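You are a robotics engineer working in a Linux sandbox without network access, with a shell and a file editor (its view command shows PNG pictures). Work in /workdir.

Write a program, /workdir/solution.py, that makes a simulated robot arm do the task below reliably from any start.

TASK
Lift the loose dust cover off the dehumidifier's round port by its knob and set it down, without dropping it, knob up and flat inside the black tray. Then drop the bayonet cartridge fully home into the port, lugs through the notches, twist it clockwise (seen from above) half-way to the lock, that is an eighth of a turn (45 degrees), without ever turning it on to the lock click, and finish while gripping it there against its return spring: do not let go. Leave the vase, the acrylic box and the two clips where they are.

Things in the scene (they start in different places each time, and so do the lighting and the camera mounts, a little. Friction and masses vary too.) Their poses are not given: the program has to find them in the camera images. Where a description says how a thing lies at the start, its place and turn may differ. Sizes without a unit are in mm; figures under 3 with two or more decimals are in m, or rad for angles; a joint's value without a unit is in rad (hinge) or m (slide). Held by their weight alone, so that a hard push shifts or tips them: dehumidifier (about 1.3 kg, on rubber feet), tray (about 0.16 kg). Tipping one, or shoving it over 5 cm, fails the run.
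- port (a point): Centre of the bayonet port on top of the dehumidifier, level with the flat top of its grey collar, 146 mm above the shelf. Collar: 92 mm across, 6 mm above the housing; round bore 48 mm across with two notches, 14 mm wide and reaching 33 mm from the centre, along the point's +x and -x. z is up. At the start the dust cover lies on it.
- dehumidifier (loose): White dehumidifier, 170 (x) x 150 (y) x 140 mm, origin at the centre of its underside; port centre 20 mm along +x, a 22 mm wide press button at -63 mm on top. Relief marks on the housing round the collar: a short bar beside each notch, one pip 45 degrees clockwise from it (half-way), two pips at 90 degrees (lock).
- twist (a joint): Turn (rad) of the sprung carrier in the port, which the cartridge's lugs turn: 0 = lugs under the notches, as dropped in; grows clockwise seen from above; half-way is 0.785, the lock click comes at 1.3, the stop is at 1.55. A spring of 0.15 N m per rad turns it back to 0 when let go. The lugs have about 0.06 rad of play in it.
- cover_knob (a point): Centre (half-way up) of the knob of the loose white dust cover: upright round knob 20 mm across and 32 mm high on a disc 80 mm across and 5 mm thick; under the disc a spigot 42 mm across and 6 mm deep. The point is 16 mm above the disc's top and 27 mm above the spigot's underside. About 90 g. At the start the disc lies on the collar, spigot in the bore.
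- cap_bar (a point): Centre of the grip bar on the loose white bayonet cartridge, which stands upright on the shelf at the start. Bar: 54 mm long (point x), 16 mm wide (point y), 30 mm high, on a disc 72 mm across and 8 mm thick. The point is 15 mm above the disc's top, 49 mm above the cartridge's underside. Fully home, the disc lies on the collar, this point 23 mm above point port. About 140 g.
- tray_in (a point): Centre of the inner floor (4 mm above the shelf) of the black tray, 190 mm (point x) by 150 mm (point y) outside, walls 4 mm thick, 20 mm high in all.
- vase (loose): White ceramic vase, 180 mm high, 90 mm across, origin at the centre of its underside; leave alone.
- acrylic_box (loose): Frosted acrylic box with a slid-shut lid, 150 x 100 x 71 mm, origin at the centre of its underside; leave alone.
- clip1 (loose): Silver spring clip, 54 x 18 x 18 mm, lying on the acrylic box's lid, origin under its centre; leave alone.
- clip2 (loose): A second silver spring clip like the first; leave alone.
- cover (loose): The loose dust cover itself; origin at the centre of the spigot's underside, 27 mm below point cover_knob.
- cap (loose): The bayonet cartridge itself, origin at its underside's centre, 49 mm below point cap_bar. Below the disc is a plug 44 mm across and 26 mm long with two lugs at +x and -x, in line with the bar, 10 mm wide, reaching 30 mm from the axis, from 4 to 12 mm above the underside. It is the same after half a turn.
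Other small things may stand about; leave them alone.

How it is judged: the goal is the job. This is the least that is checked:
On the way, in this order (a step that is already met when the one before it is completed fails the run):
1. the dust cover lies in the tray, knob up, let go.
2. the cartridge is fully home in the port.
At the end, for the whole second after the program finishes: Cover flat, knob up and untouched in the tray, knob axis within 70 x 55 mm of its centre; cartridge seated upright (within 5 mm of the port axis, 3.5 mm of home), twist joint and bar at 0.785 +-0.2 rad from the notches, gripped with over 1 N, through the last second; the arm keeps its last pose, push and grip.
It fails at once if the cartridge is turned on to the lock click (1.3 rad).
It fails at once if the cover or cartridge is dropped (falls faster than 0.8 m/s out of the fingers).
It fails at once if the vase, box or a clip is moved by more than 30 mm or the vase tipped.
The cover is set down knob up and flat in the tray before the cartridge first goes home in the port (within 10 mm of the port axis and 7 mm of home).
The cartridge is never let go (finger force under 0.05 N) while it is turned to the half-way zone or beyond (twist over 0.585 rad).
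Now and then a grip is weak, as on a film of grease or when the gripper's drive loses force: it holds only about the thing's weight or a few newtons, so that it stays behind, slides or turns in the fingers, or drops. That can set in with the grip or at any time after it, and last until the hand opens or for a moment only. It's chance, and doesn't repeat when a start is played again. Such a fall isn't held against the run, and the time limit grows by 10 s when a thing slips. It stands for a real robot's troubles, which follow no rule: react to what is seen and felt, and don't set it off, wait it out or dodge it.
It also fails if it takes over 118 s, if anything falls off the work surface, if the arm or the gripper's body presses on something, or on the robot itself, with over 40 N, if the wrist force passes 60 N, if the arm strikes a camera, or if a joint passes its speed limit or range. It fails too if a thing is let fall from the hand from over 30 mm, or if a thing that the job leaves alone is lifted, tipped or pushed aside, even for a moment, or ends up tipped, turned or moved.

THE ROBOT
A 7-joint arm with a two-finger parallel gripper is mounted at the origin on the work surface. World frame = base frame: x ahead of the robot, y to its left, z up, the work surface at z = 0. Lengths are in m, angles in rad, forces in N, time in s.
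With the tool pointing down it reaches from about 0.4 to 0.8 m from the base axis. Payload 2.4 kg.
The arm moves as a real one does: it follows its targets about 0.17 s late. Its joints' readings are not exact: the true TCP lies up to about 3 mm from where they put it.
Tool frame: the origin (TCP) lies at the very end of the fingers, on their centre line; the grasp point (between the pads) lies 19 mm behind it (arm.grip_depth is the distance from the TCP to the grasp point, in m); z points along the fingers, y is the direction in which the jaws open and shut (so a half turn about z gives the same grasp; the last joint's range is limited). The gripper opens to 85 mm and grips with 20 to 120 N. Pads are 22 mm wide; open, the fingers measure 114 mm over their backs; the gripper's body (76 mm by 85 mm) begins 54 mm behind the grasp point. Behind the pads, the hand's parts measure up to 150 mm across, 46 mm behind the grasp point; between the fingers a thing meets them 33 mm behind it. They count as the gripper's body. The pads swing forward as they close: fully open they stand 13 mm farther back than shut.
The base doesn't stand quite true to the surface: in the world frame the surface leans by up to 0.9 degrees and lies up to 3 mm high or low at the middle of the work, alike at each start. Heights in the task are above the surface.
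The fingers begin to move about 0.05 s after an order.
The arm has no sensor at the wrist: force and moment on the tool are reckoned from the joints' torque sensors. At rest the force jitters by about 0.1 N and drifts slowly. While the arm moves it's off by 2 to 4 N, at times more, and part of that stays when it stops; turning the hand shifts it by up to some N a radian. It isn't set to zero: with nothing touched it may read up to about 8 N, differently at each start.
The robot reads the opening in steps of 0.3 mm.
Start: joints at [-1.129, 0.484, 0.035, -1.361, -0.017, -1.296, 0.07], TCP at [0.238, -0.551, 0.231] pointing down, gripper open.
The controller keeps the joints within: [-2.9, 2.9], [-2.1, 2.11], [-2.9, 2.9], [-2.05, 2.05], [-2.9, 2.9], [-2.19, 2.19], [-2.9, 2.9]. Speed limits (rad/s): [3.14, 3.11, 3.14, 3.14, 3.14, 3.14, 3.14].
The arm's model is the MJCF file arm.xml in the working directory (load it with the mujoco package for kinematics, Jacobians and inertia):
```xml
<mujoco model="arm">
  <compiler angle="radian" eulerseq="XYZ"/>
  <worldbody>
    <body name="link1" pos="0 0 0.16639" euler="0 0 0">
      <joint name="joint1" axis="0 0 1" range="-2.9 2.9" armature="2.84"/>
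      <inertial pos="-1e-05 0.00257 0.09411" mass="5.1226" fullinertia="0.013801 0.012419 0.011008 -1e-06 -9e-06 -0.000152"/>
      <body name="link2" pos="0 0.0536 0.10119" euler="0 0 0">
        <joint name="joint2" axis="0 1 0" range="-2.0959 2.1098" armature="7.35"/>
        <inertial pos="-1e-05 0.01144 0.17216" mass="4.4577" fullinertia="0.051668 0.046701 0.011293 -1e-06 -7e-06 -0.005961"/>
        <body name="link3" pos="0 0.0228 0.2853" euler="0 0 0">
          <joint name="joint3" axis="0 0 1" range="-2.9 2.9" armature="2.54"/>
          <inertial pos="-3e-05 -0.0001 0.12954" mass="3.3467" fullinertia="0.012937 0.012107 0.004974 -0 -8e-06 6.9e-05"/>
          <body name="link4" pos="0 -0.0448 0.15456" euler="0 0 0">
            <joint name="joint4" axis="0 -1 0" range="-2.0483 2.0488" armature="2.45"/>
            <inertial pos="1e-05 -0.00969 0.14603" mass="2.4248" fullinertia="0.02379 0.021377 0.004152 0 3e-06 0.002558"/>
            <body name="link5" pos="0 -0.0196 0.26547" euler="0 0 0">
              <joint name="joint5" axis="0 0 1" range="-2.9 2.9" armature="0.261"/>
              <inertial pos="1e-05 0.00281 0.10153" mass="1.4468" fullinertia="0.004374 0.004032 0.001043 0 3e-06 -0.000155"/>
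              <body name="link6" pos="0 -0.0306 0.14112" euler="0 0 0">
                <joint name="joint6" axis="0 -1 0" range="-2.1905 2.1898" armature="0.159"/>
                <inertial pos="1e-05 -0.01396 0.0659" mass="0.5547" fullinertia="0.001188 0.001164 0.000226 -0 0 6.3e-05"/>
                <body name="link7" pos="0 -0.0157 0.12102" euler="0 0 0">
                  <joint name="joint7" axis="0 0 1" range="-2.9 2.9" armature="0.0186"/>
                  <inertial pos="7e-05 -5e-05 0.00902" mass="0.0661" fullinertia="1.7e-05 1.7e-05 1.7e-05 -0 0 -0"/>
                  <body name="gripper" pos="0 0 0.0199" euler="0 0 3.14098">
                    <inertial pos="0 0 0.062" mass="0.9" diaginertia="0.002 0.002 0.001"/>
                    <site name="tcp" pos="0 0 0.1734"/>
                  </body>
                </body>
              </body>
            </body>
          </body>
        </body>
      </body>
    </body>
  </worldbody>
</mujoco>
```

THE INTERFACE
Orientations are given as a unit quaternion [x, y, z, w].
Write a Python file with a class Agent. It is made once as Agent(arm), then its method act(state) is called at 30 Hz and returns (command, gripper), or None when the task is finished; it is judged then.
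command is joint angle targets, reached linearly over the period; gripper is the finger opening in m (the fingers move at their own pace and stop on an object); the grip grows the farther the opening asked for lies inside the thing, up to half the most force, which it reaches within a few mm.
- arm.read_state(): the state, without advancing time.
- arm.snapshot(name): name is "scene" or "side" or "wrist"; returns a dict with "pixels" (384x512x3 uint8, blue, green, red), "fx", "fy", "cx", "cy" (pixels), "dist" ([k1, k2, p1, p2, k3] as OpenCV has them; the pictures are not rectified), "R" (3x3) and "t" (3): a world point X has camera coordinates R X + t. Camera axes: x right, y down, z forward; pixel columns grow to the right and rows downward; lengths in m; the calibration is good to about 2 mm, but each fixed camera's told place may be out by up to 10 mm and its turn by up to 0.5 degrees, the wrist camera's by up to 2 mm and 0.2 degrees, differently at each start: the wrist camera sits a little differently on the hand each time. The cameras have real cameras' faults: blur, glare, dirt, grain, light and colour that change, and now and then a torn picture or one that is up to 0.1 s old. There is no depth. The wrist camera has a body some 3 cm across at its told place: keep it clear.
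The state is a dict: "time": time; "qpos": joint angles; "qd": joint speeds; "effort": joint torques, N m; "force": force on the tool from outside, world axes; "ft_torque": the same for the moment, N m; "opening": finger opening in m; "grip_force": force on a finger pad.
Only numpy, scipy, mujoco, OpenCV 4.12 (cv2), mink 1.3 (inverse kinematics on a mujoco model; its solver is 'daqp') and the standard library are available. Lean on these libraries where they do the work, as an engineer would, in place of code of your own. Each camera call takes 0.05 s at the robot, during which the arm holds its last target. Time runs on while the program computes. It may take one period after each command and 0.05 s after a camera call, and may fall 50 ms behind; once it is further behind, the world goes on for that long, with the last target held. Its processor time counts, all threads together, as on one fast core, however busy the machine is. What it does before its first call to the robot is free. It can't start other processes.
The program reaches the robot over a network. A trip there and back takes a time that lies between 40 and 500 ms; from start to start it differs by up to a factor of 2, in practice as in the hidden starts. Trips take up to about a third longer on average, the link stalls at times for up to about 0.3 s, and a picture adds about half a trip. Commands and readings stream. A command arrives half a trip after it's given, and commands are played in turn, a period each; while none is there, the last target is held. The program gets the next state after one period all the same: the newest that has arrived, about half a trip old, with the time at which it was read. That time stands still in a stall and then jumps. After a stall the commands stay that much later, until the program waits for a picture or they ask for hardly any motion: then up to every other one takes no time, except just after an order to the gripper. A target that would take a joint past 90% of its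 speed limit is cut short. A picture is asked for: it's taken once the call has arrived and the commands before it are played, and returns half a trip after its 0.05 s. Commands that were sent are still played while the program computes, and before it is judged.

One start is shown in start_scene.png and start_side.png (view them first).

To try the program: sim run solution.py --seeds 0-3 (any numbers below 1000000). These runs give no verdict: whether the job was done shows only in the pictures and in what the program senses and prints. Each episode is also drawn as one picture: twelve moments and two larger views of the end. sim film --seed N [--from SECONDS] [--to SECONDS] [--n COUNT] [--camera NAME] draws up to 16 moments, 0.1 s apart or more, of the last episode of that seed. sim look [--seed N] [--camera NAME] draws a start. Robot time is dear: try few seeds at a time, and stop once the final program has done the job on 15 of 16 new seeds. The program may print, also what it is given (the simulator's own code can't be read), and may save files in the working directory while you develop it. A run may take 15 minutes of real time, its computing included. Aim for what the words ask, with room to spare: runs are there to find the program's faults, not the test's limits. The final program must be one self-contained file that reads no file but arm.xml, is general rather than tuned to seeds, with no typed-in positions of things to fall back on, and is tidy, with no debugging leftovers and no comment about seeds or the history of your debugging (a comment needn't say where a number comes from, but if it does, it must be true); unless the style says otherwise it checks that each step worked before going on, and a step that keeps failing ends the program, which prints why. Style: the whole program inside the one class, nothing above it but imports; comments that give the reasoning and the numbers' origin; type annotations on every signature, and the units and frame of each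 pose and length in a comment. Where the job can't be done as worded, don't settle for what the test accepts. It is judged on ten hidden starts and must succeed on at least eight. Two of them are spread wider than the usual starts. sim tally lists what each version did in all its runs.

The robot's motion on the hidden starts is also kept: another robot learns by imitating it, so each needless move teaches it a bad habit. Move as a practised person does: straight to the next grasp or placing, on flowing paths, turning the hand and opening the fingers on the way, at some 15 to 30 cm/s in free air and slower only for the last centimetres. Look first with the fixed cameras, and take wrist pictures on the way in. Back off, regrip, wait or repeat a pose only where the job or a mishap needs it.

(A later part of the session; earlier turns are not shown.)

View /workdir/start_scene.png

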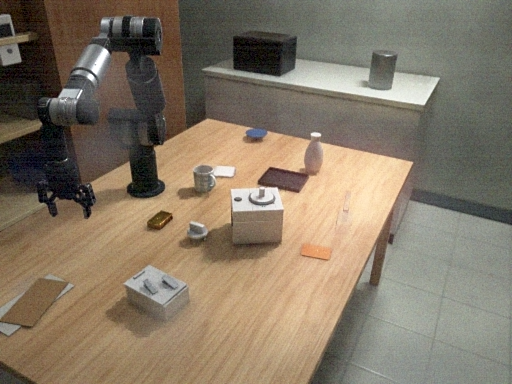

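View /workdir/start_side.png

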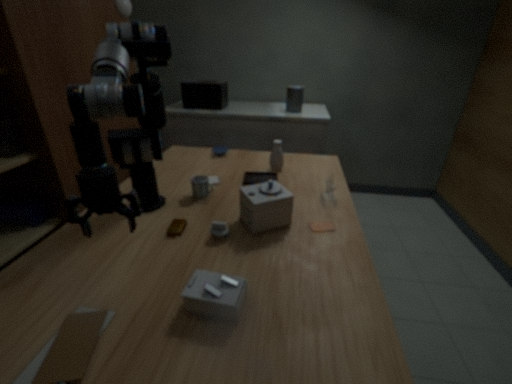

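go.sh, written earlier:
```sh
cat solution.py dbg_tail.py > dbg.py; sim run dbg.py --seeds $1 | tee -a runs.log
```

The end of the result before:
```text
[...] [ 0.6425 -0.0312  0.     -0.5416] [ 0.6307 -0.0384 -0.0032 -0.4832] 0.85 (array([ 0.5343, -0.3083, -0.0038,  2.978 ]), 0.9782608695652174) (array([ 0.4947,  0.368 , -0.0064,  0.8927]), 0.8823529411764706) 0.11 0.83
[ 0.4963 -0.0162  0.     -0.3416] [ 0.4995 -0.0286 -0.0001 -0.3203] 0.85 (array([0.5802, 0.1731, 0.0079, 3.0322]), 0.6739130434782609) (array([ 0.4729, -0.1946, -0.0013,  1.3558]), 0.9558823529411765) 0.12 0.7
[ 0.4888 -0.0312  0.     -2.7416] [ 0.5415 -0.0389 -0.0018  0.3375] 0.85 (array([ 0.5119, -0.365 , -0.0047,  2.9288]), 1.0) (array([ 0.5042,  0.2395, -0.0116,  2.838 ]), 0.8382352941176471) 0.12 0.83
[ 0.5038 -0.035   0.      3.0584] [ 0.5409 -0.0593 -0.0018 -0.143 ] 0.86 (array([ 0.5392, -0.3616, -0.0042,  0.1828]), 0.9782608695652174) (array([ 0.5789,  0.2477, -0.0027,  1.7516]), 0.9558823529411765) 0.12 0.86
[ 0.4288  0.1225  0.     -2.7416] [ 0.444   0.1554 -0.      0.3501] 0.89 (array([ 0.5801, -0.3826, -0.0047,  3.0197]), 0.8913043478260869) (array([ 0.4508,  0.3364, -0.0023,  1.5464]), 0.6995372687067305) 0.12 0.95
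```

```bash
cd /workdir; python -m cProfile -s cumtime off.py | head -45 | tail -34; sh go.sh 2-5
```

```text

   ncalls  tottime  percall  cumtime  percall filename:lineno(function)
       81    0.013    0.000    6.598    0.081 __init__.py:1(<module>)
        2    0.001    0.001    5.182    2.591 solution.py:610(hide_fingers)
       48    0.143    0.003    3.423    0.071 solution.py:695(search)
      296    0.744    0.003    3.176    0.011 solution.py:685(score)
        8    0.009    0.001    2.470    0.309 solution.py:556(spot)
    765/1    0.011    0.000    2.074    2.074 <frozen importlib._bootstrap>:1349(_find_and_load)
    763/1    0.008    0.000    2.074    2.074 <frozen importlib._bootstrap>:1304(_find_and_load_unlocked)
    710/1    0.006    0.000    2.074    2.074 <frozen importlib._bootstrap>:911(_load_unlocked)
    585/1    0.012    0.000    2.074    2.074 <frozen importlib._bootstrap_external>:1017(exec_module)
   1753/3    0.017    0.000    2.074    0.691 <frozen importlib._bootstrap>:480(_call_with_frames_removed)
        1    0.000    0.000    2.072    2.072 show.py:1(<module>)
      888    0.090    0.000    1.912    0.002 solution.py:690(<genexpr>)
        2    0.001    0.001    1.647    0.824 solution.py:1(<module>)
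       40    0.005    0.000    1.452    0.036 solution.py:738(fit)
      120    0.004    0.000    1.309    0.011 _util.py:684(inner)
      120    0.014    0.000    1.304    0.011 least_squares.py:266(least_squares)
     3498    0.636    0.000    1.269    0.000 solution.py:663(project)
        8    0.001    0.000    1.158    0.145 solution.py:539(covered_port_in)
  695/411    0.004    0.000    1.074    0.003 <frozen importlib._bootstrap>:1398(_handle_fromlist)
      120    0.003    0.000    1.006    0.008 trf.py:113(trf)
      120    0.041    0.000    1.000    0.008 trf.py:415(trf_no_bounds)
  522/119    0.002    0.000    0.977    0.008 {built-in method builtins.__import__}
        1    0.000    0.000    0.898    0.898 solve_ik.py:1(<module>)
      712    0.014    0.000    0.773    0.001 solution.py:669(sample)
     3074    0.727    0.000    0.757    0.000 solution.py:654(place)
        8    0.000    0.000    0.697    0.087 solution.py:531(rough_port)
      712    0.693    0.001    0.693    0.001 {remap}
      512    0.031    0.000    0.681    0.001 _numdiff.py:278(approx_derivative)
    13992    0.621    0.000    0.621    0.000 solution.py:666(<genexpr>)
        8    0.001    0.000    0.595    0.074 solution.py:548(tray_in)
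      512    0.002    0.000    0.558    0.001 _differentiable_functions.py:739(jac)
      512    0.004    0.000    0.542    0.001 _differentiable_functions.py:702(_update_jac)
seed 2: ran (27.72 s, 0.11 s of it while the program computed)
  peaks (forces smoothed over 0.04 s; joint_speed as a share of its limit): {'wrist_N': 28.59, 'joint_speed': 0.25}
  printed:
    TAG 698455086
    4.3 covered_port_in n92 #[2] [630.65 -38.83  -2.79  -0.48] 0.84 
    4.3 covered_port_in n40 #[2] [630.67 -38.99 137.19  -0.48] 1.00 
    4.3 tray_in n46 #[2] [ 534.23 -308.95   -5.09    2.97] 1.00 
    4.3 spot n68 #[2] [495.25 365.41  -4.13   0.91] 0.82 
    4.3 spot n68 #[2] [ 620.18 -125.31  127.7     1.43] 0.19 
    6.7 grasp n40 #[3] [629.43 -39.85 135.84  -0.  ] 1.00 [ -1.6  -0.7 -21.2]
    9.3 held_in n40 #[4] [ 532.38 -310.62   35.69   -0.17] 1.00 [ -1.8  -1.5 -20.2]
    9.3 set_in_tray n46 #[2, 4] [ 533.35 -308.64   -5.37    2.97] 0.91 
    10.6 TOUCH 2.7
    11.4 set_in_tray n40 #[5] [ 533.24 -309.6     0.4    -0.  ] 1.00 
    15.4 spot n68 #[6] [496.28 363.2   -7.79   0.92] 0.97 
    15.4 find n68 #[2, 6] [496.47 364.09  -2.67   0.92] 0.85 
    17.6 grasp n40 #[7] [496.8  362.7   -5.81   0.92] 1.00 [ -1.3  -0.7 -45.9]
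    20.9 held_in n40 #[8] [630.64 -38.83 168.7   -0.48] 0.54 [ -0.7  -1.4 -45.6]
    20.9 insert n92 #[8] [630.03 -37.72  -3.89  -0.49] 0.94 [  -1.8   -0.7 -218.2]
    24.2 TOUCH -1.8
    26.3 held_in n40 #[9] [629.95 -35.66 114.65  -1.3 ] 1.00 [ -1.8  -1.  -45.6]
    26.3 is_half_way n92 #[9] [630.83 -36.01  -2.65  -0.49] 0.69 [  -1.2   -0.3 -162.9]
    Done: cover in the tray, cartridge held half-way to the lock.
seed 3: ran (26.86 s, 0.12 s of it while the program computed)
  peaks (forces smoothed over 0.04 s; joint_speed as a share of its limit): {'wrist_N': 35.53, 'joint_speed': 0.26}
  printed:
    TAG 698262338
    4.3 covered_port_in n92 #[2] [462.16  62.33  -0.96   0.1 ] 0.85 
    4.3 covered_port_in n40 #[2] [462.01  62.19 139.02   0.1 ] 1.00 
    4.3 tray_in n46 #[2] [ 533.06 -195.03   -3.95    0.01] 0.98 
    4.3 spot n68 #[2] [584.55 359.66  -8.44   0.46] 0.87 
    4.3 spot n68 #[2] [362.39  80.26 143.79   1.62] 0.42 
    6.8 grasp n40 #[3] [461.53  61.76 138.44   0.  ] 1.00 [ -1.   -0.4 -20.4]
    9.4 held_in n40 #[4] [ 532.57 -196.7    37.83    0.01] 1.00 [ -0.7  -0.9 -19.3]
    9.4 set_in_tray n46 #[2, 4] [ 532.21 -195.4    -3.53    0.01] 0.96 
    10.7 TOUCH 2.8
    11.5 set_in_tray n40 #[5] [ 532.8  -195.4     2.33   -0.  ] 1.00 
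    14.9 spot n68 #[6] [581.87 352.62  -6.15   0.47] 0.85 
    14.9 find n68 #[2, 6] [582.41 353.6   -1.43   0.47] 0.84 
    17.2 grasp n40 #[7] [582.12 352.61  -5.61   0.47] 1.00 [ -1.2  -0.4 -47.1]
    20.0 held_in n40 #[8] [462.87  63.11 169.69   0.1 ] 0.79 [ -0.6  -0.2 -47.3]
    20.0 insert n92 #[8] [462.24  61.76  -1.23   0.1 ] 0.96 [  -1.3   -1.4 -218.2]
    23.4 TOUCH -3.3
    25.4 held_in n40 #[9] [461.6   61.31 117.28  -0.72] 1.00 [ -1.   -0.7 -45.3]
    25.4 is_half_way n92 #[9] [461.29  61.77  -1.36   0.1 ] 0.81 [  -1.6   -0.6 -164. ]
    Done: cover in the tray, cartridge held half-way to the lock.
seed 4: ran (25.7 s, 0.12 s of it while the program computed)
  peaks (forces smoothed over 0.04 s; joint_speed as a share of its limit): {'wrist_N': 30.34, 'joint_speed': 0.26}
  printed:
    TAG 697803002
    3.9 covered_port_in n92 #[2] [544.68  39.57  -3.28  -0.5 ] 0.84 
    3.9 covered_port_in n40 #[2] [544.9   39.51 136.71  -0.5 ] 1.00 
    3.9 tray_in n46 #[2] [459.55 273.99  -8.7   -0.01] 1.00 
    3.9 spot n68 #[2] [ 413.17 -325.44    0.58    1.93] 0.78 
    3.9 spot n68 #[2] [465.73 102.08 124.57   0.82] 0.26 
    6.1 grasp n40 #[3] [544.41  38.91 135.51  -0.  ] 1.00 [ -0.9  -0.6 -20.8]
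    8.5 held_in n40 #[4] [459.57 274.13  32.94  -0.01] 1.00 [ -0.3  -0.5 -19.6]
    8.5 set_in_tray n46 #[2, 4] [461.01 272.93  -7.68  -0.  ] 0.90 
    10.0 TOUCH -2.0
    10.7 set_in_tray n40 #[5] [458.92 273.47  -0.7   -0.  ] 1.00 
    14.4 spot n68 #[6] [ 409.01 -329.46   -7.03    1.91] 0.99 
    14.4 find n68 #[2, 6] [ 409.34 -329.83   -6.18    1.92] 0.82 
    16.4 grasp n40 #[7] [ 409.01 -330.01   -5.58   -1.22] 0.79 [ -0.4  -0.7 -42. ]
    19.3 held_in n40 #[8] [544.08  39.04 162.51  -0.5 ] 0.58 [ -0.8  -0.5 -47.4]
    19.3 insert n92 #[8] [544.    39.27  -3.68  -0.5 ] 0.86 [  -1.    -0.3 -213.6]
    22.5 TOUCH -8.0
    24.3 held_in n40 #[9] [543.91  39.43 114.34  -1.31] 1.00 [ -0.5  -0.9 -41.5]
    24.3 is_half_way n92 #[9] [543.97  39.29  -3.32  -0.5 ] 0.88 [  -0.3   -0.8 -159.1]
    Done: cover in the tray, cartridge held half-way to the lock.
seed 5: ran (25.62 s, 0.13 s of it while the program computed)
  peaks (forces smoothed over 0.04 s; joint_speed as a share of its limit): {'wrist_N': 34.73, 'joint_speed': 0.27}
  printed:
    TAG 697995215
    4.2 covered_port_in n92 #[2] [517.95  68.64  -2.48  -0.25] 0.84 
    4.2 covered_port_in n40 #[2] [517.89  68.51 137.5   -0.25] 1.00 
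    4.2 tray_in n46 #[2] [ 563.56 -255.17   -6.89    3.01] 1.00 
    4.2 spot n68 #[2] [518.4  240.05  -8.7    0.9 ] 0.90 
    4.2 spot n68 #[2] [576.27 136.77  92.37   2.1 ] 0.30 
    6.5 grasp n40 #[3] [517.1   67.54 136.35  -0.  ] 0.96 [ -1.2  -1.  -20.9]
    9.1 held_in n40 #[4] [ 562.98 -255.4    34.01   -0.13] 1.00 [ -1.2  -0.8 -20.2]
    9.1 set_in_tray n46 #[2, 4] [ 562.83 -255.15   -6.8     3.01] 0.97 
    10.2 TOUCH 3.7
    11.0 set_in_tray n40 #[5] [ 563.13 -256.24    0.62   -0.  ] 1.00 
    14.2 spot n68 #[6] [518.02 238.45  -6.87   0.85] 0.94 
    14.2 spot n68 #[6] [538.81 134.04 127.29   2.25] 0.04 
    14.2 find n68 #[2, 6] [518.24 238.66  -5.95   0.86] 0.94 
    16.3 grasp n40 #[7] [519.11 237.43  -5.69   0.86] 1.00 [ -0.6  -0.9 -42.4]
    18.9 held_in n40 #[8] [516.67  68.78 162.09  -0.25] 0.54 [ -1.9  -1.6 -49.7]
    18.9 insert n92 #[8] [517.14  68.27  -3.58  -0.26] 0.92 [  -1.3   -2.  -215.4]
    22.4 TOUCH -9.0
    24.2 held_in n40 #[9] [516.37  68.21 113.69  -1.07] 1.00 [ -1.4  -1.4 -43.5]
    24.2 is_half_way n92 #[9] [515.98  68.32  -2.25  -0.26] 0.76 [  -1.7   -1.6 -159.5]
    Done: cover in the tray, cartridge held half-way to the lock.
seed 2 drawn, picture: /workdir/pics/film_16_2.png
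seed 3 drawn, picture: /workdir/pics/film_16_3.png
seed 4 drawn, picture: /workdir/pics/film_16_4.png
seed 5 drawn, picture: /workdir/pics/film_16_5.png
4 run
```

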